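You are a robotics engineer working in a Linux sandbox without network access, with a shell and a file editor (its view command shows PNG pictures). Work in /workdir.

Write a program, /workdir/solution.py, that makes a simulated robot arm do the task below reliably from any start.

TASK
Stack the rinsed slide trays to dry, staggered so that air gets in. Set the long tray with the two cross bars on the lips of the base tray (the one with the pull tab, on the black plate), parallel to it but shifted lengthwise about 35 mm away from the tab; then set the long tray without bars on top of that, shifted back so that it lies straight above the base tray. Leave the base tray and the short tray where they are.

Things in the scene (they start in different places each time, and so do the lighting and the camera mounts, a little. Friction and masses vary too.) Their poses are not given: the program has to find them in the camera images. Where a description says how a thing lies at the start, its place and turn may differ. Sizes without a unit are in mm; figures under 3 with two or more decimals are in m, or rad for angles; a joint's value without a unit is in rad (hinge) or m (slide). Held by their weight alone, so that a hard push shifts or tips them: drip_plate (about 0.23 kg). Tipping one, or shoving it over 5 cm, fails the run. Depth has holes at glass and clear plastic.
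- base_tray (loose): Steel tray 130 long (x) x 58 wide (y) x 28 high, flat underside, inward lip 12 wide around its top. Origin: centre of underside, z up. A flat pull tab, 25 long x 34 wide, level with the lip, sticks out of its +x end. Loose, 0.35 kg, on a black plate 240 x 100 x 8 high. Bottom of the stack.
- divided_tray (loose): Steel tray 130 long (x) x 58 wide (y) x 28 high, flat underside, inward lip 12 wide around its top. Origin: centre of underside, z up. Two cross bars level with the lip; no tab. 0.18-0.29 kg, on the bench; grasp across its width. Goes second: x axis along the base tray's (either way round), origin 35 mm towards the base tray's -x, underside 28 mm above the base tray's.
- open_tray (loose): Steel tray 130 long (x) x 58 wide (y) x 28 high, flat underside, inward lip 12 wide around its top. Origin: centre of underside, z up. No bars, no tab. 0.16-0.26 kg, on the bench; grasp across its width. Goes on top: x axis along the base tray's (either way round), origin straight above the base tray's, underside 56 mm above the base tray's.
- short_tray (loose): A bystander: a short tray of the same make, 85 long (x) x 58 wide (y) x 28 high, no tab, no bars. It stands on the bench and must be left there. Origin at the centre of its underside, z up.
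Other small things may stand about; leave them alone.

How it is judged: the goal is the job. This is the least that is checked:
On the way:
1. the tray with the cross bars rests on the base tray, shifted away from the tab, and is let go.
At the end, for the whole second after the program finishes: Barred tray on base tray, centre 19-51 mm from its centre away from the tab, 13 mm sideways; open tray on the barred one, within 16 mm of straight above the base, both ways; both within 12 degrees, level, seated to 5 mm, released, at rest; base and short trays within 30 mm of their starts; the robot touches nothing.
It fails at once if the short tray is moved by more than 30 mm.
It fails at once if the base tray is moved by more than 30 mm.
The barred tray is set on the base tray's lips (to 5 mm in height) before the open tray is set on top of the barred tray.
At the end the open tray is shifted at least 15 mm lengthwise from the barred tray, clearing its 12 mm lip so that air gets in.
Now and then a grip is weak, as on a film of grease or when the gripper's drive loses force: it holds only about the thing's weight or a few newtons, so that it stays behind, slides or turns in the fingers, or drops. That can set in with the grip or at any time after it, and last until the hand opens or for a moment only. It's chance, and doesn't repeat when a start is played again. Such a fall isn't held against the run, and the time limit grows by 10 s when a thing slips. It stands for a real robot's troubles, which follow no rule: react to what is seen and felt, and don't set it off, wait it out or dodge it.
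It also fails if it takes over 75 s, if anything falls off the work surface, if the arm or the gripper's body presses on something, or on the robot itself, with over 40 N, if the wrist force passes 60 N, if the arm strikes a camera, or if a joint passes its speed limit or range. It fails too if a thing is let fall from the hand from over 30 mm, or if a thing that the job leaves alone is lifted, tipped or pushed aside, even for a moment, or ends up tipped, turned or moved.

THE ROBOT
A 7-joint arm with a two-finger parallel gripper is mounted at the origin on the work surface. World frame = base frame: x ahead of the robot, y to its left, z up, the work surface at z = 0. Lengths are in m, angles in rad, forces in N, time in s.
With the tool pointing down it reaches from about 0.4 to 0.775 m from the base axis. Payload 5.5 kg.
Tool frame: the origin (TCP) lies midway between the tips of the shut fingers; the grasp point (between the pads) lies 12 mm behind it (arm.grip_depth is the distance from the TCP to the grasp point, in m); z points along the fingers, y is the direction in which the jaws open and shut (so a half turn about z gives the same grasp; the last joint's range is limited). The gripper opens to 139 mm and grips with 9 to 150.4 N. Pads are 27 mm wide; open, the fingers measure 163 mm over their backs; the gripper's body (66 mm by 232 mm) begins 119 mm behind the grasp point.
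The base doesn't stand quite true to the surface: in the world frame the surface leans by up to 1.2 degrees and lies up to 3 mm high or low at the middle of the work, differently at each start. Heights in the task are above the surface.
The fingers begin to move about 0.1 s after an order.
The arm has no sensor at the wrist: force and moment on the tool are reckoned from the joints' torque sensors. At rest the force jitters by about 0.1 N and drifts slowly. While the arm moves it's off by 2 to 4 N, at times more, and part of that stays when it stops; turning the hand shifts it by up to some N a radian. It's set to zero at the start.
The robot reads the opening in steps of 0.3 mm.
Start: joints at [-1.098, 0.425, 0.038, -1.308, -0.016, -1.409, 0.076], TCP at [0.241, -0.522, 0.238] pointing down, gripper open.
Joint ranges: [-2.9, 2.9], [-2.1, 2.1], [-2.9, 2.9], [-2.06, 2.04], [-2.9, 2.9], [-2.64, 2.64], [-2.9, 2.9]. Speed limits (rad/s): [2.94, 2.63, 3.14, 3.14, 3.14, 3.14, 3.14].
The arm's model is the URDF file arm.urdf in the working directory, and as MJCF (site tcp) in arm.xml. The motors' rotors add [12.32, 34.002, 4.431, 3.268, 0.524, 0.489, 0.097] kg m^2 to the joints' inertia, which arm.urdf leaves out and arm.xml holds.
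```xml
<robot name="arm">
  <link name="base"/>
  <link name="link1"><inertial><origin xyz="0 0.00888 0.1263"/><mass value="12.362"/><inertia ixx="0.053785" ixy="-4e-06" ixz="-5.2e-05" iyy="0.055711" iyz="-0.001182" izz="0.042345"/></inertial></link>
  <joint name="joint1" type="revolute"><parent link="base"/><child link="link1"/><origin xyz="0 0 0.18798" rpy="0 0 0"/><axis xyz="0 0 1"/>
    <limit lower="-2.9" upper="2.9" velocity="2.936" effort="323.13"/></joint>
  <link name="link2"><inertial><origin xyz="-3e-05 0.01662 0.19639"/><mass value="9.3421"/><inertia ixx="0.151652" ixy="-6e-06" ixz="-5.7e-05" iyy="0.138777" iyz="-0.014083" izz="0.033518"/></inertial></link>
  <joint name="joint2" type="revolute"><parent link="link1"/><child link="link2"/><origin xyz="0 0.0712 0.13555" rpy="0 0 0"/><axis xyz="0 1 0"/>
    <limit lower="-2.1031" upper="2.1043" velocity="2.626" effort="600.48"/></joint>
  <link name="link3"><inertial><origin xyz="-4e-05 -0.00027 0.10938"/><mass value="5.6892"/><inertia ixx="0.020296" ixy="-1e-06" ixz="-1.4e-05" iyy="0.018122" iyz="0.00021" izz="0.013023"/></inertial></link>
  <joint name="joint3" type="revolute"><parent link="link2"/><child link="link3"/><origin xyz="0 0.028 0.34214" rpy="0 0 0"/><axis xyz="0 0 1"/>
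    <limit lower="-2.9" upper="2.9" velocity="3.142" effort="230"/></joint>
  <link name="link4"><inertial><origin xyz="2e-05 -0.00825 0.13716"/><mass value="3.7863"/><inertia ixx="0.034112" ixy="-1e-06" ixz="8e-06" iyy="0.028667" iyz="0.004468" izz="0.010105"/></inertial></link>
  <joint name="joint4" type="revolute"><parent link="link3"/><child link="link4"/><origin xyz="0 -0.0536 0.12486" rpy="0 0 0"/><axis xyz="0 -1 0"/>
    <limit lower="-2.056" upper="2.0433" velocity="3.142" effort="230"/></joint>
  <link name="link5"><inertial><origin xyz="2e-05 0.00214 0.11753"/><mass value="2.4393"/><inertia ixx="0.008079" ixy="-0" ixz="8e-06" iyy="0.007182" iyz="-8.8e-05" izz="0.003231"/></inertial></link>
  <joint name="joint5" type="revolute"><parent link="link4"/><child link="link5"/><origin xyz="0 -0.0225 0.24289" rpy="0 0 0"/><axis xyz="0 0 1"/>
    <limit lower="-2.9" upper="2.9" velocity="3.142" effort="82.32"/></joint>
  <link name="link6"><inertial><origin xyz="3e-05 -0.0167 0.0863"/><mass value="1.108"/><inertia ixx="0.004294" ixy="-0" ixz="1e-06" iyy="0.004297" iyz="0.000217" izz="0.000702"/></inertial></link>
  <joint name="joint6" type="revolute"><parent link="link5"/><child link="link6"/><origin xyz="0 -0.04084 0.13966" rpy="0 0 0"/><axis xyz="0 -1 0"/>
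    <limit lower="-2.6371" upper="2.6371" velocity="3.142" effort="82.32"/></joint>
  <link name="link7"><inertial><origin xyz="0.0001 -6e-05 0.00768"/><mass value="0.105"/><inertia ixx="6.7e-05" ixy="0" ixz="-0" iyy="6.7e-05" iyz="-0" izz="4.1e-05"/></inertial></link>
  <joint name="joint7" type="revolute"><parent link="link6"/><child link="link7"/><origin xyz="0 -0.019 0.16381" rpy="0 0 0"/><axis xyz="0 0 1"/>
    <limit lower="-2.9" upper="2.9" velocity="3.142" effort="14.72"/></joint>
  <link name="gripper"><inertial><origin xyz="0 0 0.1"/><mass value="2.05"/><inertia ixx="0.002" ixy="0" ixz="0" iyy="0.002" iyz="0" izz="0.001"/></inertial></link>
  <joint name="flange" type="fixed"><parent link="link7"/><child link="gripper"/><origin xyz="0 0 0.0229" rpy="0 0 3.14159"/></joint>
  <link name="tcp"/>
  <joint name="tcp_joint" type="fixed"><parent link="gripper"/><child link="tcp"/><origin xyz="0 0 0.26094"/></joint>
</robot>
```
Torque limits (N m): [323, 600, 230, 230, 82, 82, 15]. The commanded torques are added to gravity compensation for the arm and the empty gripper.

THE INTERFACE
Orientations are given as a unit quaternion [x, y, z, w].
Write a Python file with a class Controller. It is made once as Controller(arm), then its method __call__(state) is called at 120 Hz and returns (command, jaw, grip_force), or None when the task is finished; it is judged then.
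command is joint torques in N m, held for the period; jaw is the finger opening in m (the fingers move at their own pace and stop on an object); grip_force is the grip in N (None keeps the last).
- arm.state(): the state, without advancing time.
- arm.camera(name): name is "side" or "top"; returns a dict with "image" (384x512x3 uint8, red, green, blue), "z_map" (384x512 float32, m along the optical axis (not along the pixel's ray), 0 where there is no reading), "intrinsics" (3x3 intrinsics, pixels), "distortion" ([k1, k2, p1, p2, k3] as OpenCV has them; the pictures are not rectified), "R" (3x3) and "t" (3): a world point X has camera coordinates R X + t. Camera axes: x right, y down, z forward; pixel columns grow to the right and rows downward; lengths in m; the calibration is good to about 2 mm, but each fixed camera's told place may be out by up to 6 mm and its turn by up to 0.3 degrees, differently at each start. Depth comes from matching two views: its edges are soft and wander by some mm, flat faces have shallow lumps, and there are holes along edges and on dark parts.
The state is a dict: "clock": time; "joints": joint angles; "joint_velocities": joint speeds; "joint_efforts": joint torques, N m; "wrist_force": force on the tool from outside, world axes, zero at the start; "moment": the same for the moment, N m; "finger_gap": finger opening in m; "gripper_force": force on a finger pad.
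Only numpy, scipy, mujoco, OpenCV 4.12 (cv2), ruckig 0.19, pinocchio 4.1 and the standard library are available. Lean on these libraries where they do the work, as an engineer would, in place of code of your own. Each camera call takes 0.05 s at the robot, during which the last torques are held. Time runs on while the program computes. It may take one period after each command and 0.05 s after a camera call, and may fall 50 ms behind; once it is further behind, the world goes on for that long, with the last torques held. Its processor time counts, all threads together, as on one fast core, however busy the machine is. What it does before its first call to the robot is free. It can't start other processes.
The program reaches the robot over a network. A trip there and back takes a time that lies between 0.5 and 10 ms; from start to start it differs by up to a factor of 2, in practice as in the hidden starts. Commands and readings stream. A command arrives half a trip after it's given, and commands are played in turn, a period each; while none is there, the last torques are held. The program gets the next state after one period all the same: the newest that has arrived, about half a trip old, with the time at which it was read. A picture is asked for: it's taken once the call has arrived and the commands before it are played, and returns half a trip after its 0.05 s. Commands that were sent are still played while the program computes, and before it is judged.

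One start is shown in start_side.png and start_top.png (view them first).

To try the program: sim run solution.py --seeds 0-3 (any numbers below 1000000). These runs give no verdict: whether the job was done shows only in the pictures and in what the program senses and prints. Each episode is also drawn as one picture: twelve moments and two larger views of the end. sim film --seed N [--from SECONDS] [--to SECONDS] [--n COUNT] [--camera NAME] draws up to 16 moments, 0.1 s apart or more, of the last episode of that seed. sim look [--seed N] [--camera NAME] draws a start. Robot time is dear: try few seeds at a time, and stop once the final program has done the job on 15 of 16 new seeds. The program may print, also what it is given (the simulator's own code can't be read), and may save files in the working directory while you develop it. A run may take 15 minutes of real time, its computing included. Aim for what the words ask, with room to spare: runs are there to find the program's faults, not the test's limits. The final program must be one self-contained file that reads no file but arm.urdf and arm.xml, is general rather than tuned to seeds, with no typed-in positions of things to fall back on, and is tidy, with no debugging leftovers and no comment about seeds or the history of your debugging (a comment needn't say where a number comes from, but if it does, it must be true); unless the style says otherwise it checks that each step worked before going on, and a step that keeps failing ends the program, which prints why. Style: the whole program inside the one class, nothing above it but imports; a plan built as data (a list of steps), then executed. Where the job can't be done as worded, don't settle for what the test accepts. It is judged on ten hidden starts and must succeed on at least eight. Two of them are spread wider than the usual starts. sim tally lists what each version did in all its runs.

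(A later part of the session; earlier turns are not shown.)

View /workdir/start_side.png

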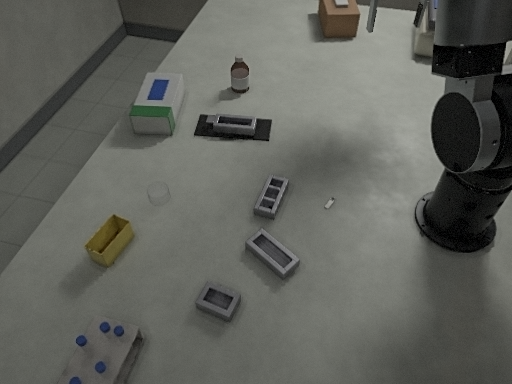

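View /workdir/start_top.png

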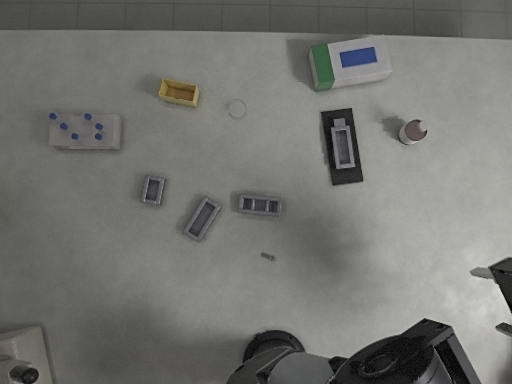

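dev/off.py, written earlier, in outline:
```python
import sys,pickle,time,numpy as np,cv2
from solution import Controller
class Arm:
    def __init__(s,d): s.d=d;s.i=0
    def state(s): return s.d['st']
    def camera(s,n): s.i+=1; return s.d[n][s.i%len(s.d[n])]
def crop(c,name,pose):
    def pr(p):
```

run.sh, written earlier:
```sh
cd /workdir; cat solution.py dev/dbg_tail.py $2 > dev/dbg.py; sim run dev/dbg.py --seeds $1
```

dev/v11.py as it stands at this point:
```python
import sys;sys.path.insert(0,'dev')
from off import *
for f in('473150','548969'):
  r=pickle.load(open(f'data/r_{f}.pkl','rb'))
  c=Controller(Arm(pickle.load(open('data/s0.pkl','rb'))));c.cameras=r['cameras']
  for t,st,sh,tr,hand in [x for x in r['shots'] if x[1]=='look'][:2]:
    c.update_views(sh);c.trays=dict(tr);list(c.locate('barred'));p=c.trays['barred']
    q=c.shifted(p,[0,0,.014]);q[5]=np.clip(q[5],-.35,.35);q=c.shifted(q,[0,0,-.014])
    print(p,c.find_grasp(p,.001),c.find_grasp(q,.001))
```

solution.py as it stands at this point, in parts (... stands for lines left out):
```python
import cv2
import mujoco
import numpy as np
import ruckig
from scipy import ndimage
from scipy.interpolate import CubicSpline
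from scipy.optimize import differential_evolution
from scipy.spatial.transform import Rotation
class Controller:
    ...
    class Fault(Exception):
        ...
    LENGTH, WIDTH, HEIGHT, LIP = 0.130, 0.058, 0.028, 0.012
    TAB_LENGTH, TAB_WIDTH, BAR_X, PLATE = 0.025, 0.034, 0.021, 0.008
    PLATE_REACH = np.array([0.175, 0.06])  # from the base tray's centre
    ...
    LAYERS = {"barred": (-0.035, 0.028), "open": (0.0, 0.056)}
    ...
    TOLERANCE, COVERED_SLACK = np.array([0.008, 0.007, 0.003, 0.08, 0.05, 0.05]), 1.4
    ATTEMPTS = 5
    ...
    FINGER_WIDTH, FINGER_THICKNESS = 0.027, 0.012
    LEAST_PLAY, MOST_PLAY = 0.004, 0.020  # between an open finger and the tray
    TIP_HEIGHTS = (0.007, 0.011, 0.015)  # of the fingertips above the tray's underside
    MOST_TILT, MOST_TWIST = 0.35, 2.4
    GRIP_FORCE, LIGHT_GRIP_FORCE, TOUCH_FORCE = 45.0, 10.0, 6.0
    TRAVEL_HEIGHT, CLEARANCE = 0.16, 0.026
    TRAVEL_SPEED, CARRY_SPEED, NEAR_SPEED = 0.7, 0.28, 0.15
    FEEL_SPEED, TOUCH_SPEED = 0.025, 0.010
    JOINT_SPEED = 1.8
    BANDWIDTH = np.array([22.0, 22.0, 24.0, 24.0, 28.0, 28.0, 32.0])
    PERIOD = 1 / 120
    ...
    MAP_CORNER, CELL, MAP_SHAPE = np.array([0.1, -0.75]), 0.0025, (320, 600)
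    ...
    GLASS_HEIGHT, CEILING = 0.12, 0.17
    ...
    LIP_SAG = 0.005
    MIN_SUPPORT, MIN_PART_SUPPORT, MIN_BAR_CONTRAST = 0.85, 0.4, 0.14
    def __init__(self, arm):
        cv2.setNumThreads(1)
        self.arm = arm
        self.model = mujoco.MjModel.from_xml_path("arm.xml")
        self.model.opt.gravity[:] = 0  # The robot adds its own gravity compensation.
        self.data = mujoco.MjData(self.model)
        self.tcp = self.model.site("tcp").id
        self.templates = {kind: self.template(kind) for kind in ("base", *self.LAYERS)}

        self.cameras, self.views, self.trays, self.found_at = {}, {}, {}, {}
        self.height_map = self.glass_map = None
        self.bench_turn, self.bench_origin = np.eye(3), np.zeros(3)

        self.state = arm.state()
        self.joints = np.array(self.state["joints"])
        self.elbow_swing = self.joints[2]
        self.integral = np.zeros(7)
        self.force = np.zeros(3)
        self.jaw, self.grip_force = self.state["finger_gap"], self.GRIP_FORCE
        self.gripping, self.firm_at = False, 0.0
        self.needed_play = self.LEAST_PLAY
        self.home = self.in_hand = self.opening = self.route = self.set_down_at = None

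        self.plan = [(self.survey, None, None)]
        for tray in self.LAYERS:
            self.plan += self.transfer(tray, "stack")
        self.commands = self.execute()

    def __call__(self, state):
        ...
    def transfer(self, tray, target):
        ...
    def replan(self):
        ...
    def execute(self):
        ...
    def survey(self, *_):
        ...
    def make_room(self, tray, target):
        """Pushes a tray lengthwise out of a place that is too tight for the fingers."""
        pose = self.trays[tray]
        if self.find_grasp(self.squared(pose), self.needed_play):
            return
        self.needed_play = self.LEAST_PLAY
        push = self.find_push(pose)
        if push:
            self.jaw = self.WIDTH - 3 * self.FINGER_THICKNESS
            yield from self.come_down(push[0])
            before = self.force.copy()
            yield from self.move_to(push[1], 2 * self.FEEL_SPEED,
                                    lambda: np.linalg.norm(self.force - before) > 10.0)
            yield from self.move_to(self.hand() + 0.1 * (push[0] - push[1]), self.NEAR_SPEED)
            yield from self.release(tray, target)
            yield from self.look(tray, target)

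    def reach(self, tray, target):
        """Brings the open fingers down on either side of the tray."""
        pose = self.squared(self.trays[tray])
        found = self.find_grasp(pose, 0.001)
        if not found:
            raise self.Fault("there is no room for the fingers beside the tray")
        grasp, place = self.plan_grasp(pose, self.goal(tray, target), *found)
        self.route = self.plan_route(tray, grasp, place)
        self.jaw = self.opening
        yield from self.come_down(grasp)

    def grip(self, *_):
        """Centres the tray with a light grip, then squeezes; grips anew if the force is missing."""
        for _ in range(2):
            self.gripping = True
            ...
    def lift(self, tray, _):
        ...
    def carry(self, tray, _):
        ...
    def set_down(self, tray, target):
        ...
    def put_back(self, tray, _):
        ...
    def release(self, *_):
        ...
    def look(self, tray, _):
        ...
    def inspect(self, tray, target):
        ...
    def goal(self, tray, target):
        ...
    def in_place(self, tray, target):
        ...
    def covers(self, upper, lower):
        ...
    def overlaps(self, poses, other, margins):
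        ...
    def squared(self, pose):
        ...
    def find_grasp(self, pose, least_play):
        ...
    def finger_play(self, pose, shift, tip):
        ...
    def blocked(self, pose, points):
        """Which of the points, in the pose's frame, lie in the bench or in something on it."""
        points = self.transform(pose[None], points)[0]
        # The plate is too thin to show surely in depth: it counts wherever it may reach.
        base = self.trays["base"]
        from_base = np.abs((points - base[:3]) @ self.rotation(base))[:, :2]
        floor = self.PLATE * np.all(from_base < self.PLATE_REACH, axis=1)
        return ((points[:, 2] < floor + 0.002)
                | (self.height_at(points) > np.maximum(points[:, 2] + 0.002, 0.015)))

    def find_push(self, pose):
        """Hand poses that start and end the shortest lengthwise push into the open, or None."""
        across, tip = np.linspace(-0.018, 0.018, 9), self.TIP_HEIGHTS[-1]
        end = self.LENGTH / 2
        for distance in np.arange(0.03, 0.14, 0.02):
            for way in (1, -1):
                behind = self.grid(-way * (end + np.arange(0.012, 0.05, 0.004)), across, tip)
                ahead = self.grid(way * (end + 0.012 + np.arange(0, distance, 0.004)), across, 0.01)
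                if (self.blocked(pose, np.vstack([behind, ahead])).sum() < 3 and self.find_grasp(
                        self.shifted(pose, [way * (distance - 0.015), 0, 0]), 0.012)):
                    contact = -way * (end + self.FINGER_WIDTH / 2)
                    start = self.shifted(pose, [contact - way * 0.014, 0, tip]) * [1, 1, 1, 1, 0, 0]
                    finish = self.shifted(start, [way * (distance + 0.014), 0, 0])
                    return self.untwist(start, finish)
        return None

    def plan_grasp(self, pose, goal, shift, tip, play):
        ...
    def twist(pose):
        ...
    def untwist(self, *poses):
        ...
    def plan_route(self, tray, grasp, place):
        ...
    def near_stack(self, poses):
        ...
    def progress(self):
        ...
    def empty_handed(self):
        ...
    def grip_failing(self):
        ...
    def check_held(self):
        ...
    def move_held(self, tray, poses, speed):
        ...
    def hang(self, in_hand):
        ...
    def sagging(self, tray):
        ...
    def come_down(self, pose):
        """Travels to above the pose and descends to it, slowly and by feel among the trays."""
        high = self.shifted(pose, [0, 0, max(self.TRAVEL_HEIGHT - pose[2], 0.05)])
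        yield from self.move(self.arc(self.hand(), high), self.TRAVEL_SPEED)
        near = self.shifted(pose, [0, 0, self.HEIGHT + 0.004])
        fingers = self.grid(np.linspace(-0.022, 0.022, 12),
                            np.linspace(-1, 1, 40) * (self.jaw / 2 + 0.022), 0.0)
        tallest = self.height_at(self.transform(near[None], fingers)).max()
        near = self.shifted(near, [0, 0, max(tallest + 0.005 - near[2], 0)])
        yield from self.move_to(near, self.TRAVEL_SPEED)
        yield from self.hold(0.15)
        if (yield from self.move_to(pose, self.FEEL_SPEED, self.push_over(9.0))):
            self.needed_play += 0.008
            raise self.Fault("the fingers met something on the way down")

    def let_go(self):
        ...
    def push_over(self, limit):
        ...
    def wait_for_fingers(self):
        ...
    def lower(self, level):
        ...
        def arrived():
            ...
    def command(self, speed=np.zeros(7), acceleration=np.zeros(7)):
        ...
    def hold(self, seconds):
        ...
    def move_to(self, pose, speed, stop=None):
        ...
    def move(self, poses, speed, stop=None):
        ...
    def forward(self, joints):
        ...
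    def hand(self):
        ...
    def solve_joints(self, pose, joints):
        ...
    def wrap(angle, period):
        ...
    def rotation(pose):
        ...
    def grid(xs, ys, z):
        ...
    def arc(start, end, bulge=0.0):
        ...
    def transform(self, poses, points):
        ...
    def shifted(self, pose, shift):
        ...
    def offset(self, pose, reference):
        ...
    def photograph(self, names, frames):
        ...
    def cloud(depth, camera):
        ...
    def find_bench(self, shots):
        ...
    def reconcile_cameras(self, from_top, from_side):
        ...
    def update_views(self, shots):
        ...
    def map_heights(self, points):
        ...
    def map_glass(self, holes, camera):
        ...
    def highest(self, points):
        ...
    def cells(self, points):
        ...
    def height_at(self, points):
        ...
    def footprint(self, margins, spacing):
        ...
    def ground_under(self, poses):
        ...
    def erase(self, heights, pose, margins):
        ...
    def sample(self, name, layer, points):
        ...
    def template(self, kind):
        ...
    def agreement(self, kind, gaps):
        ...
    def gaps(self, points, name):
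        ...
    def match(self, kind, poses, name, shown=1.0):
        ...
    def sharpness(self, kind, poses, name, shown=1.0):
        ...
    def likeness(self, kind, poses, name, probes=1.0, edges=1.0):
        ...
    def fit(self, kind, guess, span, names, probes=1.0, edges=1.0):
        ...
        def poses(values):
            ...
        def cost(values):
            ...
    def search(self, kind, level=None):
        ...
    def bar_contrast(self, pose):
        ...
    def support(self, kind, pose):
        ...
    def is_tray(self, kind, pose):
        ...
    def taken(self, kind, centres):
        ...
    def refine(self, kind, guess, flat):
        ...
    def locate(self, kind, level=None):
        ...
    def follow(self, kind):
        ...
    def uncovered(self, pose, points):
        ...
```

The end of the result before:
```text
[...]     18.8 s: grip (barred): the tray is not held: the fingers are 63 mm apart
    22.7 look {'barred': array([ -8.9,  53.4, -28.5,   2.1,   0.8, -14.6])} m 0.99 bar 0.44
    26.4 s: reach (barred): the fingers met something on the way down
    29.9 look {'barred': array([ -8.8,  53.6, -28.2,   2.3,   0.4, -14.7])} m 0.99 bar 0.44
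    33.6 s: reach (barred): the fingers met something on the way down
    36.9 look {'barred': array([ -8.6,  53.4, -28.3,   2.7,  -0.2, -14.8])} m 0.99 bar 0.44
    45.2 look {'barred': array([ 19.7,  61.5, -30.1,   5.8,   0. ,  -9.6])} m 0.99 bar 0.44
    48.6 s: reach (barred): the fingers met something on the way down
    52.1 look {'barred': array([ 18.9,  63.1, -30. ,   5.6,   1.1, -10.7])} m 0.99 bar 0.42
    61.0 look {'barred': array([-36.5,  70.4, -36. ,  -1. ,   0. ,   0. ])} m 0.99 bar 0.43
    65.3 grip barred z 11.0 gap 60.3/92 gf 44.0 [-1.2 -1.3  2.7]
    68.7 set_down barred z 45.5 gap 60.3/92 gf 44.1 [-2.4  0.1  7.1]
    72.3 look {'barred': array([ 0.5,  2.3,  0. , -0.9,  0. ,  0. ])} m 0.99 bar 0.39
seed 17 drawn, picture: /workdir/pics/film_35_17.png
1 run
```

```bash
cd /workdir; cat dev/hdr.py > dev/p9.py; cat >> dev/p9.py <<'E'
rep("np.maximum(points[:, 2] + 0.002, 0.015)","np.maximum(points[:, 2] - 2 * self.LIP_SAG, 0.015)")
rep("        self.needed_play = self.LEAST_PLAY\n        self.home","        self.bumped = False\n        self.home")
rep('''        if self.find_grasp(self.squared(pose), self.needed_play):
            return
        self.needed_play = self.LEAST_PLAY
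''','''        if not self.bumped and self.find_grasp(self.squared(pose), self.LEAST_PLAY):
            return
        self.bumped = False
''')
rep("            self.needed_play += 0.008\n","")
rep('''        yield from self.come_down(grasp)
''','''        try:
            yield from self.come_down(grasp)
        except self.Fault:
            self.bumped = True
            raise
''')
rep("        push = self.find_push(pose)\n","        push = self.find_push(pose) if pose[2] < self.HEIGHT else None\n")
rep("np.arange(0.03, 0.14, 0.02)","np.arange(0.05, 0.14, 0.02)")
rep("way * (distance - 0.015)","way * (distance - 0.03)")
open('solution.py','w').write(s)
E
python3 dev/p9.py;awk 'length>100{print FNR": "length}' solution.py
cat > dev/v11.py <<'E'
import sys,glob;sys.path.insert(0,'dev')
from off import *
F=lambda g:'NONE' if g is None else '%.0f/%.0f/%.0f'%(g[0]*1e3,g[1]*1e3,min(g[2])*1e3)
for f in sorted(glob.glob('data/r_*')):
  r=pickle.load(open(f,'rb'));o=[]
  c=Controller(Arm(pickle.load(open('data/s0.pkl','rb'))));c.cameras=r['cameras'];S=r['shots']
  for i,(t,st,sh,tr,hand) in enumerate(S):
    if 'top' not in sh:continue
    c.update_views(sh);c.trays=S[i+1][3] if i+1<len(S) else r['trays']
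    for k in('barred','open'):
      if k in tr and (tr[k]==c.trays[k]).all():continue
      p=c.trays[k];g=c.find_grasp(c.squared(p),.004)
      o.append('z%.0f '%(p[2]*1e3)+F(g)+('' if g else ' push' if c.find_push(p) else ' STUCK'))
  print(f[7:-4],' | '.join(o))
E
python3 dev/v11.py;  sh dev/run.sh 16-17 dev/inject.py
```

```text
103445 z0 0/7/19 | z0 0/7/13 | z36 0/15/19 | z0 0/11/11 | z64 0/7/19
159821 z0 0/7/19 | z0 0/7/19 | z36 -36/11/19 | z36 -12/7/19 | z64 0/7/19
169129 z0 0/7/19 | z0 0/7/19 | z36 0/7/19 | z64 0/7/19
186552 z0 0/7/19 | z0 0/7/19 | z36 12/15/19 | z64 -24/15/19
193523 z0 0/7/19 | z0 0/7/12 | z36 0/11/19 | z64 0/7/19
259825 z0 0/7/19 | z0 0/7/19 | z0 0/7/19 | z36 0/7/19
274027 z0 0/7/19 | z0 0/7/19 | z36 0/7/19 | z64 0/11/19 | z64 0/7/19
298501 z0 0/7/19 | z0 0/7/19 | z36 0/7/19 | z64 0/7/19
326666 z0 0/7/19 | z0 0/7/19 | z36 0/7/19
345835 z0 0/7/19 | z0 0/7/19 | z36 0/7/19 | z64 0/7/19
371512 z0 0/7/19 | z0 0/7/19 | z36 0/7/19 | z36 -24/15/19 | z0 0/11/19 | z36 0/7/19 | z64 0/7/19
376292 z0 0/7/19 | z0 0/7/19 | z36 0/11/19 | z64 0/7/19
395917 z0 0/7/19 | z0 0/7/16 | z36 0/7/19 | z64 0/7/19
401374 z0 0/7/19 | z0 0/7/19 | z36 0/7/19 | z64 0/7/19
434858 z0 0/7/19 | z0 0/7/19 | z36 0/7/19 | z0 12/11/9 | z64 0/7/19
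446622 z0 0/7/19 | z0 -12/7/14 | z8 48/7/5 | z36 0/7/19 | z64 0/7/19
473150 z0 12/7/19 | z0 0/7/19 | z27 0/7/19 | z27 0/7/19 | z27 0/7/19 | z27 0/7/19 | z27 0/7/19
509696 z0 0/7/19 | z0 0/7/19 | z36 0/15/19 | z64 0/7/19
511891 z0 0/7/18 | z0 0/7/19 | z36 0/7/19 | z0 0/7/19 | z0 0/7/19 | z64 0/7/19 | z36 -48/15/19 | z64 0/7/19 | z64 0/7/19
548969 z0 0/7/19 | z0 0/7/19 | z6 NONE push | z5 NONE push | z5 NONE push | z5 36/11/16 | z36 0/15/19 | z64 0/15/19
64766 z0 0/7/19 | z0 0/7/19 | z36 0/7/19 | z64 0/7/19
seed 16: ran (53.9 s, 1.72 s of it while the program computed)
  peaks (forces smoothed over 0.04 s; joint_speed as a share of its limit): {'wrist_N': 13.95, 'joint_speed': 0.37}
  printed:
    1.5 [ 584.1 -335.6   -4.4] [555.3  18.   67.5] [544.  263.2  72.2]
    6.3 grip barred z 7.0 gap 57.9/97 gf 45.0 [3.  6.1 2. ]
    INJECT (np.str_('barred'), 0.07449994465744539) 9.2583
    9.6 s: carry (barred): the tray is not held: the fingers are 64 mm apart
    13.6 look {'barred': array([  8.4,  89.5, -36. ,   4.6,   0. ,   0. ])} m 0.99 bar 0.49
    17.8 grip barred z 11.0 gap 59.5/87 gf 45.1 [3.2 2.4 0.5]
        inhand lift [ 6.  -1.9] gain 0.05
    21.4 set_down barred z 46.1 gap 59.5/87 gf 45.0 [2.4 2.5 8.1]
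    24.8 look {'barred': array([-1.2, -7.2,  0. , -0. ,  0. ,  0. ])} m 0.97 bar 0.61
    24.8 s: inspect (barred): the barred tray is off by [-1. -7.  0.] mm and [-0.  0.  0.] degrees
    24.8 s: reach (barred): there is no room for the fingers beside the tray
    26.3 look {'barred': array([-1.3, -7.2,  0. ,  0.2,  0. ,  0. ])} m 0.98 bar 0.57
    26.3 s: reach (barred): there is no room for the fingers beside the tray
    27.5 look {'barred': array([-1.2, -7.2,  0. , -0.1,  0. ,  0. ])} m 0.99 bar 0.56
    31.6 grip barred z 51.0 gap 57.9/97 gf 45.0 [ 2.9 -0.1  2.3]
    34.3 set_down barred z 50.8 gap 57.9/97 gf 45.0 [ 1.5  3.8 13.1]
    37.8 look {'barred': array([0.3, 1.3, 0. , 0.4, 0. , 0. ])} m 0.98 bar 0.66
    42.9 grip open z 7.0 gap 57.9/97 gf 45.0 [2.1 6.2 0.1]
    49.0 set_down open z 68.8 gap 57.9/97 gf 45.0 [ 2.2  3.6 13. ]
    52.5 look {'open': array([-0.5, -0.1,  0. , -0.1,  0. ,  0. ])} m 0.97 bar -0.01
    The barred tray is stacked: -35 mm along the base tray, +1 mm across it.
    The open tray is stacked: -1 mm along the base tray, -0 mm across it.
    /workdir/data/r_548969.pkl
seed 17: ran (29.06 s, 1.92 s of it while the program computed)
  peaks (forces smoothed over 0.04 s; joint_speed as a share of its limit): {'wrist_N': 20.86, 'joint_speed': 0.54}
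  printed:
    1.6 [ 543.8 -124.5    5.2] [458.5 324.1 135.1] [494.1  64.2  49.1]
    6.6 grip barred z 7.0 gap 57.9/97 gf 45.0 [-1.2  0.6  0.3]
        inhand carry [-2.1  5.7] gain 0.12
    INJECT (np.str_('barred'), 0.0781773171187821) 9.8583
    10.2 s: carry (barred): the tray is not held: the fingers are 64 mm apart
    14.3 look {'barred': array([ -4.7,  28. ,  -1.5,   1.9,   0.7, -60.7])} m 0.96 bar 0.42
    18.7 grip barred z 34.8 gap 60.6/97 gf 38.9 [-6.5  4.1 21.3]
    19.0 s: lift (barred): the tray is not held: the fingers are 41 mm apart
    23.0 s: look (barred): the barred tray is not to be seen upright
    24.2 s: look (barred): the barred tray is not to be seen upright
    25.4 s: look (barred): the barred tray is not to be seen upright
    26.5 s: look (barred): the barred tray is not to be seen upright
    27.7 s: look (barred): the barred tray is not to be seen upright
    Giving up: look failed 5 times: the barred tray is not to be seen upright
    /workdir/data/r_473150.pkl
seed 16 drawn, picture: /workdir/pics/film_37_16.png
seed 17 drawn, picture: /workdir/pics/film_37_17.png
2 run
```

```bash
cd /workdir; cat dev/hdr.py > dev/p10.py; cat >> dev/p10.py <<'E'
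between("        return ((points[:, 2] < floor + 0.002)","    def find_push",'''        # A neighbour's lip reads low, but a reading under half a tray's height is only blur.
        lowest = self.transform(pose[None], self.footprint([0, 0], 0.03))[..., 2].min()
        limit = np.maximum(points[:, 2] - 2 * self.LIP_SAG, lowest + self.HEIGHT / 2)
        return (points[:, 2] < floor + 0.002) | (self.height_at(points) > limit)

''')
open('solution.py','w').write(s)
E
python3 dev/p10.py; awk 'length>100{print FNR": "length}' solution.py; python3 dev/v11.py; sed -n '535,$p' solution.py
```

```text
103445 z0 0/7/19 | z0 0/7/12 | z36 0/7/19 | z0 0/11/11 | z64 0/7/19
159821 z0 0/7/19 | z0 0/7/19 | z36 0/7/19 | z36 0/7/19 | z64 0/7/19
169129 z0 0/7/19 | z0 0/7/19 | z36 0/7/19 | z64 0/7/19
186552 z0 0/7/19 | z0 0/7/19 | z36 0/7/19 | z64 0/7/19
193523 z0 0/7/19 | z0 0/7/11 | z36 0/7/19 | z64 0/7/19
259825 z0 0/7/19 | z0 0/7/19 | z0 12/7/19 | z36 0/7/19
274027 z0 0/7/19 | z0 0/7/19 | z36 0/7/19 | z64 0/7/19 | z64 0/7/19
298501 z0 0/7/19 | z0 0/7/19 | z36 0/7/19 | z64 0/7/19
326666 z0 0/7/19 | z0 0/7/19 | z36 0/7/19
345835 z0 0/7/19 | z0 0/7/19 | z36 0/7/19 | z64 0/7/19
371512 z0 0/7/19 | z0 0/7/19 | z36 0/7/19 | z36 0/7/19 | z0 0/11/19 | z36 0/7/19 | z64 0/7/19
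376292 z0 0/7/19 | z0 0/7/19 | z36 0/7/19 | z64 0/7/19
395917 z0 0/7/19 | z0 0/7/16 | z36 0/7/19 | z64 0/7/19
401374 z0 0/7/19 | z0 0/7/19 | z36 0/7/19 | z64 0/7/19
434858 z0 0/7/19 | z0 0/7/19 | z36 0/7/19 | z0 12/11/9 | z64 0/7/19
446622 z0 0/7/19 | z0 NONE push | z8 12/7/4 | z36 0/7/19 | z64 0/7/19
473150 z0 12/7/19 | z0 0/7/19 | z34 0/7/19
509696 z0 0/7/19 | z0 0/7/19 | z36 0/7/19 | z64 0/7/19
511891 z0 0/7/18 | z0 0/7/19 | z36 0/7/19 | z0 -12/7/19 | z0 0/7/19 | z64 0/7/19 | z36 0/7/19 | z64 0/7/19 | z64 0/7/19
548969 z0 0/7/19 | z0 0/7/19 | z0 -36/11/8 | z36 0/7/19 | z36 0/7/19 | z36 0/7/19 | z36 0/7/19 | z64 0/7/19
64766 z0 0/7/19 | z0 0/7/19 | z36 0/7/19 | z64 0/7/19
            if elapsed >= timing.duration:
                return stopped
            if stop and not stopped and stop():
                request.control_interface = ruckig.ControlInterface.Velocity
                request.current_position, request.current_velocity = [s], [v]
                request.current_acceleration = [a]
                request.max_acceleration, request.max_jerk = [2.0], [80.0]
                ruckig.Ruckig(1).calculate(request, timing)
                start, stopped = start + elapsed, True

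    def forward(self, joints):
        """The TCP's position and rotation in the world."""
        self.data.qpos[:] = joints
        mujoco.mj_kinematics(self.model, self.data)
        site = self.data.site(self.tcp)
        return site.xpos.copy(), site.xmat.reshape(3, 3).copy()

    def hand(self):
        """The commanded pose of the hand, its yaw within half a turn of its bearing."""
        position, turn = self.forward(self.joints)
        position = self.bench_turn.T @ (position - self.bench_origin)
        angles = Rotation.from_matrix(self.bench_turn.T @ turn * [1, -1, -1]).as_euler("ZYX")
        bearing = np.arctan2(position[1], position[0])
        angles[0] = bearing + self.wrap(angles[0] - bearing, 2 * np.pi)
        return np.r_[position, angles]

    def solve_joints(self, pose, joints):
        """Damped least-squares inverse kinematics; joint 3 swings the elbow aside near the base."""
        position = self.bench_turn @ pose[:3] + self.bench_origin
        turn = self.bench_turn @ self.rotation(pose) * [1, -1, -1]
        low, high = (self.model.jnt_range + [0.03, -0.03]).T
        jacobian = np.zeros((6, 7))
        joints = joints.copy()
        joints[2] = self.elbow_swing - 25 * max(0.54 - np.hypot(*position[:2]), 0) ** 2
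        for _ in range(40):
            at, facing = self.forward(joints)
            error = np.r_[position - at, cv2.Rodrigues(turn @ facing.T)[0].ravel()]
            if np.linalg.norm(error) < 1e-6:
                return joints
            mujoco.mj_comPos(self.model, self.data)
            mujoco.mj_jacSite(self.model, self.data, jacobian[:3], jacobian[3:], self.tcp)
            jacobian[:, 2] = 0
            step = jacobian.T @ np.linalg.solve(jacobian @ jacobian.T + 1e-6 * np.eye(6), error)
            joints = np.clip(joints + np.clip(step, -0.2, 0.2), low, high)
        raise self.Fault(f"{np.round(pose[:3], 3)} is out of reach")

    # ---------------------------------------------------------------- geometry

    @staticmethod
    def wrap(angle, period):
        return (angle + period / 2) % period - period / 2

    @staticmethod
    def rotation(pose):
        return Rotation.from_euler("ZYX", pose[..., 3:]).as_matrix()

    @staticmethod
    def grid(xs, ys, z):
        return np.stack(np.meshgrid(xs, ys, z, indexing="ij"), axis=-1).reshape(-1, 3)

    @staticmethod
    def arc(start, end, bulge=0.0):
        """Poses from start to end, swung round the arm's base and bowed outwards by the bulge."""
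        poses = np.linspace(start, end, 30)
        share = np.linspace(0, 1, len(poses))
        ends = poses[[0, -1]]
        radius = np.interp(share, [0, 1], np.hypot(ends[:, 0], ends[:, 1]))
        radius += bulge * np.sin(np.pi * share)
        bearing = np.interp(share, [0, 1], np.arctan2(ends[:, 1], ends[:, 0]))
        poses[:, 0], poses[:, 1] = radius * np.cos(bearing), radius * np.sin(bearing)
        return poses

    def transform(self, poses, points):
        """Points given in the frames of n poses, in the bench frame: n x points x 3."""
        return points @ self.rotation(poses).transpose(0, 2, 1) + poses[:, None, :3]

    def shifted(self, pose, shift):
        return np.r_[pose[:3] + self.rotation(pose) @ shift, pose[3:]]

    def offset(self, pose, reference):
        """How a tray pose differs from a reference, along the latter's axes, either way round."""
        difference = pose - reference
        return np.r_[difference[:3] @ self.rotation(reference), self.wrap(difference[3:], np.pi)]

    # ---------------------------------------------------------------- cameras and height map

    def photograph(self, names, frames):
        """Returns each camera's rectified log brightness and depth, averaged over the frames."""
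        yield from self.hold(0.15)
        shots = {}
        for name in names:
            takes = []
            for _ in range(frames):
                takes.append(self.arm.camera(name))
                yield from self.hold(2 * self.PERIOD)
            K, distortion, R, t = (np.array(takes[0][key], float)
                                   for key in ("intrinsics", "distortion", "R", "t"))
            grey = np.mean([cv2.cvtColor(take["image"], cv2.COLOR_RGB2GRAY) for take in takes],
                           axis=0, dtype=np.float32)
            depths = np.array([take["z_map"] for take in takes])
            readings = (depths > 0).sum(axis=0, dtype=np.float32)
            depth = depths.sum(axis=0) / np.where(readings > 0, readings, np.float32("nan"))
            maps = cv2.initUndistortRectifyMap(K, distortion, None, K, grey.shape[::-1],
                                               cv2.CV_32FC1)
            shots[name] = {"K": K, "R": R, "t": t,
                           "shade": cv2.remap(np.log(grey + 15), *maps, cv2.INTER_LINEAR),
                           "depth": cv2.remap(depth, *maps, cv2.INTER_NEAREST, borderValue=np.nan)}
        return shots

    @staticmethod
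    def cloud(depth, camera):
        """The point that each pixel sees."""
        rows, columns = np.indices(depth.shape)
        pixels = np.dstack([columns * depth, rows * depth, depth]).reshape(-1, 3)
        points = pixels @ (np.linalg.inv(camera["K"]).T @ camera["R"]) - camera["t"] @ camera["R"]
        return points.reshape(*depth.shape, 3)

    def find_bench(self, shots):
        """Refers each camera to the surface it sees, which passes through z = 0 at mid-reach."""
        middle = np.array([0.56, 0.0, 0.0])
        leans = []
        for name, shot in shots.items():
            points = self.cloud(shot["depth"], shot)[::3, ::3].reshape(-1, 3) - middle
            points = points[np.all(np.abs(points) < [0.25, 0.45, 0.04], axis=1)]
            if len(points) < 500:
                raise self.Fault(f"the {name} camera does not see the bench")
            terms = np.c_[points[:, :2], np.ones(len(points))]
            flat = np.ones(len(points), bool)
            for band in (0.012, 0.006, 0.004, 0.004, 0.004):
                plane = np.linalg.lstsq(terms[flat], points[flat, 2], rcond=None)[0]
                flat = np.abs(terms @ plane - points[:, 2]) < band
            leans.append([plane[1], -plane[0], 0.0])
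            turn = Rotation.from_rotvec(leans[-1]).as_matrix()
            R, t = shot["R"] @ turn, shot["t"] + shot["R"] @ (middle - turn @ middle)
            altitude = -(t @ R)[2]
            self.cameras[name] = {"K": shot["K"], "R": R, "t": t,
                                  "scale": altitude / (altitude - plane[2])}
        self.bench_turn = Rotation.from_rotvec(np.mean(leans, axis=0)).as_matrix()
        self.bench_origin = middle - self.bench_turn @ middle

    def reconcile_cameras(self, from_top, from_side):
        """Corrects the side camera so that it sees the trays where the top camera does."""
        ends = self.grid([-self.LENGTH / 2, self.LENGTH / 2], 0.0, 0.0)
        top, side = (self.transform(poses, ends)[..., :2].reshape(-1, 2).astype(np.float32)
                     for poses in (from_top, from_side))
        similarity, agree = cv2.estimateAffinePartial2D(top, side, ransacReprojThreshold=0.008)
        offset = np.median(from_side - from_top, axis=0)[:3]
        if agree.sum() < 4 or np.abs(similarity[:, :2] - np.eye(2)).max() > 0.025:
            similarity = np.c_[np.eye(2), offset[:2]]
        scale = np.hypot(*similarity[:, 0])
        turn = Rotation.from_euler("z", np.arctan2(similarity[1, 0], similarity[0, 0]))
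        camera = self.cameras["side"]
        camera["t"] = (camera["t"] + camera["R"][:, :2] @ similarity[:, 2]) / scale
        camera["R"] = camera["R"] @ turn.as_matrix()
        camera["scale"] /= scale
        # The truth lies between the cameras; the side one is the poorer along its line of sight.
        sight = camera["R"][2] * [1, 1, 0]
        self.bench_origin += 0.5 * (offset - sight * (sight @ offset))

    def update_views(self, shots):
        """Keeps each pixel's brightness and height; a top view also renews the height map."""
        for name, shot in shots.items():
            camera = self.cameras[name]
            points = self.cloud(shot["depth"] * camera["scale"], camera).astype(np.float32)
            self.views[name] = {"shade": shot["shade"], "height": points[..., 2].copy()}
            if name == "top":
                arm = ndimage.binary_dilation(points[..., 2] > self.CEILING, iterations=10)
                holes = np.isnan(shot["depth"])
                self.map_heights(points[~holes & ~arm])
                self.map_glass(holes & ~ndimage.binary_propagation(arm, mask=holes), camera)

    def map_heights(self, points):
        """Grids the points; cells that a tall thing hides take the height of the low side."""
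        heights = self.highest(points)
        distance, nearest = ndimage.distance_transform_edt(np.isinf(heights), return_indices=True)
        heights = heights[tuple(nearest)]
        self.height_map = np.where(distance < 1.5, heights, ndimage.minimum_filter(heights, 7))

    def map_glass(self, holes, camera):
        """Marks the places that the lines of sight through large depth holes pass over."""
        holes = ndimage.binary_opening(holes, np.ones((6, 6)))
        eye = -camera["t"] @ camera["R"]
        rays = self.cloud(np.ones(holes.shape), camera)[holes] - eye
        points = np.vstack([eye + rays * (z - eye[2]) / rays[:, 2:]
                            for z in np.linspace(0, self.GLASS_HEIGHT, 7)])
        self.glass_map = np.isfinite(self.highest(points)) * self.GLASS_HEIGHT

    def highest(self, points):
        """The height of the highest point in each cell of the map."""
        heights = np.full(self.MAP_SHAPE, -np.inf, points.dtype)
        np.maximum.at(heights, self.cells(points), points[:, 2])
        return heights

    def cells(self, points):
        index = np.rint((points[..., :2] - self.MAP_CORNER) / self.CELL).astype(int)
        return tuple(np.clip(index[..., axis], 0, self.MAP_SHAPE[axis] - 1) for axis in (0, 1))

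    def height_at(self, points):
        return self.height_map[self.cells(points)]

    def footprint(self, margins, spacing):
        x, y = self.LENGTH / 2 + margins[0], self.WIDTH / 2 + margins[1]
        return self.grid(np.linspace(-x, x, round(2 * x / spacing)),
                         np.linspace(-y, y, round(2 * y / spacing)), 0.0)

    def ground_under(self, poses):
        """The height of the tallest thing under or close by a tray at each of the poses."""
        cells = self.cells(self.transform(poses, self.footprint([0.02, 0.026], 0.006)))
        return np.maximum(self.height_map[cells], self.glass_map[cells]).max(axis=1)

    def erase(self, heights, pose, margins):
        """Cuts a map down to a tray's underside, over its footprint and the margins."""
        underside = self.transform(pose[None], self.footprint(margins, self.CELL / 2))[0]
        cells = self.cells(underside)
        heights[cells] = np.minimum(heights[cells], underside[:, 2])

    def sample(self, name, layer, points):
        """The named view's brightness or height where n x m bench points appear in it."""
        camera = self.cameras[name]
        pixels = points @ (camera["K"] @ camera["R"]).T + camera["K"] @ camera["t"]
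        pixels = (pixels[..., :2] / pixels[..., 2:]).astype(np.float32)
        return cv2.remap(self.views[name][layer], pixels, None, cv2.INTER_LINEAR,
                         borderMode=cv2.BORDER_REPLICATE)

    # ---------------------------------------------------------------- finding trays

    def template(self, kind):
        """Points in the plane of a tray's lip.

        The probes are expected to be metal or air, each group of them having its own weight.
        The edges are pairs of points just on and just off the metal; the inner edges, round the
        tray's mouth, are darker off the metal.
        """
        x, y, z = self.LENGTH / 2, self.WIDTH / 2, self.HEIGHT
        mouth_x, mouth_y = x - self.LIP, y - self.LIP
        along, across = np.linspace(-0.058, 0.058, 12), np.linspace(-0.012, 0.012, 4)
        tab_x = x + self.TAB_LENGTH * np.array([0.4, 0.65])
        groups = [(self.grid([-0.039, -0.004, 0.004, 0.039], [-0.004, 0.004], z), False, 3)]
        for side in (1, -1):
            tab = kind == "base" and side == 1
            groups += [(self.grid(along, side * (y - self.LIP / 2), z), True, 2),
                       (self.grid(side * (x - self.LIP / 2), across, z), True, 1.5),
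                       (self.grid(along[1::2], side * (y + 0.010), z), False, 0.5),
                       (self.grid(side * tab_x, [-0.008, 0.008], z), tab, 2 if tab else 0.5)]

        edges = []
        beside_mouth = np.linspace(-0.049, 0.049, 22)
        if kind == "barred":
            beside_mouth = beside_mouth[np.abs(np.abs(beside_mouth) - self.BAR_X) > 0.006]
        end = np.linspace(-0.013, 0.013, 8)
        for side in (1, -1):
            tip = x + self.TAB_LENGTH * (kind == "base" and side == 1)
            edges += [(self.grid(beside_mouth, side * mouth_y, z), [0, -side, 0], True),
                      (self.grid(side * mouth_x, end, z), [-side, 0, 0], True),
                      (self.grid(along, side * y, z), [0, side, 0], False),
                      (self.grid(side * tip, across, z), [side, 0, 0], False)]
            if kind == "base":
                edges.append((self.grid(tab_x, side * self.TAB_WIDTH / 2, z), [0, side, 0], False))
        weights = np.concatenate([np.full(len(p), weight / len(p)) for p, _, weight in groups])
        return {"probes": np.vstack([p for p, _, _ in groups]),
                "metal": np.concatenate([np.full(len(p), metal) for p, metal, _ in groups]),
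                "weights": weights / weights.sum(),
                "group": np.repeat(np.arange(len(groups)), [len(p) for p, _, _ in groups]),
                "on": np.vstack([p - 0.002 * np.array(out) for p, out, _ in edges]),
                "off": np.vstack([p + 0.002 * np.array(out) for p, out, _ in edges]),
                "inner": np.concatenate([np.full(len(p), inner) for p, _, inner in edges])}

    def agreement(self, kind, gaps):
        """How well (0 to 1) each probe's height above the seen surface suits the tray."""
        gaps = gaps - self.LIP_SAG
        suits = np.where(self.templates[kind]["metal"],
                         np.exp(-(gaps / 0.010) ** 2), np.clip(gaps / 0.012, 0, 1))
        return np.where(np.isnan(suits), 0.5, suits)

    def gaps(self, points, name):
        """How far the points lie above the surface that the camera sees in their direction."""
        return points[..., 2] - self.sample(name, "height", points)

    def match(self, kind, poses, name, shown=1.0):
        """How well (0 to 1) a camera's depth agrees with a tray, over the probes that are shown."""
        template = self.templates[kind]
        gaps = self.gaps(self.transform(np.atleast_2d(poses), template["probes"]), name)
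        weights = template["weights"] * shown
        return np.squeeze(self.agreement(kind, gaps) @ weights / weights.sum())

    def sharpness(self, kind, poses, name, shown=1.0):
        """How strongly a camera's picture shows the tray's edges at each of the poses."""
        template = self.templates[kind]
        on, off = (self.sample(name, "shade", self.transform(poses, template[key]))
                   for key in ("on", "off"))
        contrast = np.nan_to_num(np.tanh((on - off) / 0.4), nan=0.2)
        return np.mean(np.where(template["inner"], contrast, np.abs(contrast)) * shown, axis=1)

    def likeness(self, kind, poses, name, probes=1.0, edges=1.0):
        return (0.5 * np.mean(probes) * self.match(kind, poses, name, probes)
                + self.sharpness(kind, poses, name, edges))

    def fit(self, kind, guess, span, names, probes=1.0, edges=1.0):
        """The best pose within the span about the guess, along the guess's own axes."""
        free = np.flatnonzero(span)
        axes = self.rotation(guess)

        def poses(values):
            change = np.zeros((values.shape[1], 6))
            change[:, free] = values.T
            change[:, :3] = change[:, :3] @ axes.T
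            return guess + change

        def cost(values):
            trial = poses(values)
            return -sum(self.likeness(kind, trial, name, probes, edges) for name in names)

        best = differential_evolution(
            cost, [(-span[i], span[i]) for i in free], popsize=10, maxiter=7 * len(free), tol=0.002,
            recombination=0.9, seed=0, polish=False, vectorized=True, updating="deferred")
        return poses(best.x[:, None])[0]

    def search(self, kind, level=None):
        """Rough poses for a tray from the height map, best first; flat on the level if given."""
        template = self.templates[kind]
        probes, metal = template["probes"] * [1, 1, 0], template["metal"]
        terms = np.c_[probes[:, :2], np.ones(len(probes))]
        solver = np.linalg.pinv(terms[metal]).T
        ceiling = self.CEILING if level is None else level + self.HEIGHT + 0.012
        raised = (self.height_map > 0.012) & (self.height_map < ceiling)
        crowded = ndimage.uniform_filter(raised.astype(np.float32), 25)[::2, ::2] > 0.2
        centres = self.MAP_CORNER + 2 * self.CELL * np.argwhere(crowded)
        centres = centres[np.abs(np.hypot(*centres.T) - 0.58) < 0.25]
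        if not len(centres):
            raise self.Fault("nothing like a tray is within reach")

        poses, scores = [], []
        for yaw in np.radians(np.arange(0, 360 if kind == "base" else 180, 7.5)):
            turned = Rotation.from_euler("z", yaw).apply(probes)[:, :2]
            heights = self.height_at(centres[:, None] + turned)
            planes = (heights[:, metal] + self.LIP_SAG) @ solver
            if level is not None:
                planes[:] = [0, 0, level + self.HEIGHT]
            score = self.agreement(kind, planes @ terms.T - heights) @ template["weights"]
            scores.append(score * (planes[:, 2] > 0.02))
            poses.append(np.c_[centres, planes[:, 2], np.full(len(centres), yaw),
                               -np.arctan(planes[:, 0]), np.arctan(planes[:, 1])])
        poses, scores = np.vstack(poses), np.concatenate(scores)
        scores[self.taken(kind, poses[:, :3])] = 0
        found = []
        for _ in range(4):
            best = poses[scores.argmax()]
            found.append(self.shifted(best, [0, 0, -self.HEIGHT]))
            scores[np.linalg.norm(poses[:, :2] - best[:2], axis=1) < 0.04] = 0
        return found

    def bar_contrast(self, pose):
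        """How much brighter a tray's mouth is where the bars would be than beside them."""
        along = np.add.outer([-self.BAR_X, self.BAR_X], [-0.009, -0.002, 0, 0.002, 0.009])
        points = self.grid(along.ravel(), np.linspace(-0.01, 0.01, 7), self.HEIGHT)
        shade = self.sample("top", "shade", self.transform(pose[None], points))
        shade = shade.reshape(*along.shape, -1).mean(axis=2)
        return np.mean(shade[:, 1:-1].max(axis=1) - shade[:, [0, -1]].max(axis=1))

    def support(self, kind, pose):
        """How well (0 to 1) the top view bears out each probe, allowing for wandering edges."""
        probes = self.transform(pose[None], self.templates[kind]["probes"])
        around = self.grid([-0.004, 0, 0.004], [-0.004, 0, 0.004], 0.0)
        return self.agreement(kind, self.gaps(probes + around[:, None], "top")).max(axis=0)

    def is_tray(self, kind, pose):
        """Whether this kind of tray can be at the pose and is seen there, with no lip missing."""
        template = self.templates[kind]
        support = self.support(kind, pose)
        parts = np.unique(template["group"][template["metal"]])
        underside = self.transform(pose[None], self.footprint([0, 0], 0.03))
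        return (support @ template["weights"] > self.MIN_SUPPORT
                and ndimage.mean(support, template["group"], parts).min() > self.MIN_PART_SUPPORT
                and (self.bar_contrast(pose) > self.MIN_BAR_CONTRAST) == (kind == "barred")
                and underside[..., 2].min() > -0.008
                and not self.taken(kind, self.shifted(pose, [0, 0, self.HEIGHT])[None, :3])[0])

    def taken(self, kind, centres):
        """Which centres for a tray's mouth are ruled out by the other trays being there."""
        taken = np.zeros(len(centres), bool)
        for other, pose in self.trays.items():
            if other != kind:
                apart = (centres - pose[:3]) @ self.rotation(pose) - [0, 0, self.HEIGHT]
                taken |= np.all(np.abs(apart) < [0.07, 0.04, 0.015], axis=1)
        return taken

    def refine(self, kind, guess, flat):
        """Fits a tray; one that lies about flat on the bench or in the stack is fitted as flat."""
        if not flat:
            guess = self.fit(kind, guess, [0.012, 0.010, 0.008, 0.14, 0.12, 0.2], ["top", "side"])
        levels = self.PLATE + self.HEIGHT * np.arange(3)
        if kind != "base":
            levels[0] = 0.0
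        level = levels[np.abs(levels - guess[2]).argmin()]
        if abs(level - guess[2]) > 0.006 or abs(guess[4]) > 0.07 or abs(guess[5]) > 0.16:
            return guess
        guess = np.r_[self.shifted(guess, [0, 0, self.HEIGHT])[:2], level, guess[3], 0, 0]
        return self.fit(kind, guess, [0.012, 0.010, 0, 0.14, 0, 0], ["top"])

    def locate(self, kind, level=None):
        """Finds a tray anywhere within reach: flat on the level if given, else however it leans."""
        yield from self.hold(0.05)
        found = []
        for guess in self.search(kind, level):
            yield from self.hold(0.03)
            pose = self.refine(kind, guess, flat=level is not None)
            if self.is_tray(kind, pose):
                found.append(pose)
        if not found:
            raise self.Fault(f"the {kind} tray is not to be seen upright")
        found = np.array(found)
        scores = self.match(kind, found, "top") + 0.5 * self.sharpness(kind, found, "top")
        self.trays[kind] = found[scores.argmax()]

    def follow(self, kind):
        """Checks a tray that was not handled by its uncovered part; renews its pose if it moved."""
        yield from self.hold(0.03)
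        template, pose = self.templates[kind], self.trays[kind]
        probes, edges = (self.uncovered(pose, template[key]) for key in ("probes", "on"))
        if probes.mean() < 0.1:
            return
        moved = self.fit(kind, pose, [0.02, 0.02, 0, 0.25, 0, 0], ["top"], probes, edges)
        both = np.array([pose, moved])
        before, after = (self.support(kind, p)[probes].mean() for p in both)
        travel = np.diff(self.transform(both, template["probes"][probes]), axis=0)
        if max(before, after) < self.MIN_SUPPORT - 0.2:
            yield from self.locate(kind)
        elif after > before + 0.02 and np.linalg.norm(travel, axis=2).mean() > 0.003:
            self.trays[kind] = moved

    def uncovered(self, pose, points):
        """Which of a tray's points have nothing above them or close by."""
        points = self.transform(pose[None], points)[0]
        around = self.grid([-0.006, 0, 0.006], [-0.03, -0.02, -0.01, 0, 0.01, 0.02, 0.03], 0.0)
        heights = self.height_at(points[:, None] + around @ self.rotation(pose).T)
        return heights.max(axis=1) < points[:, 2] + 0.014
```

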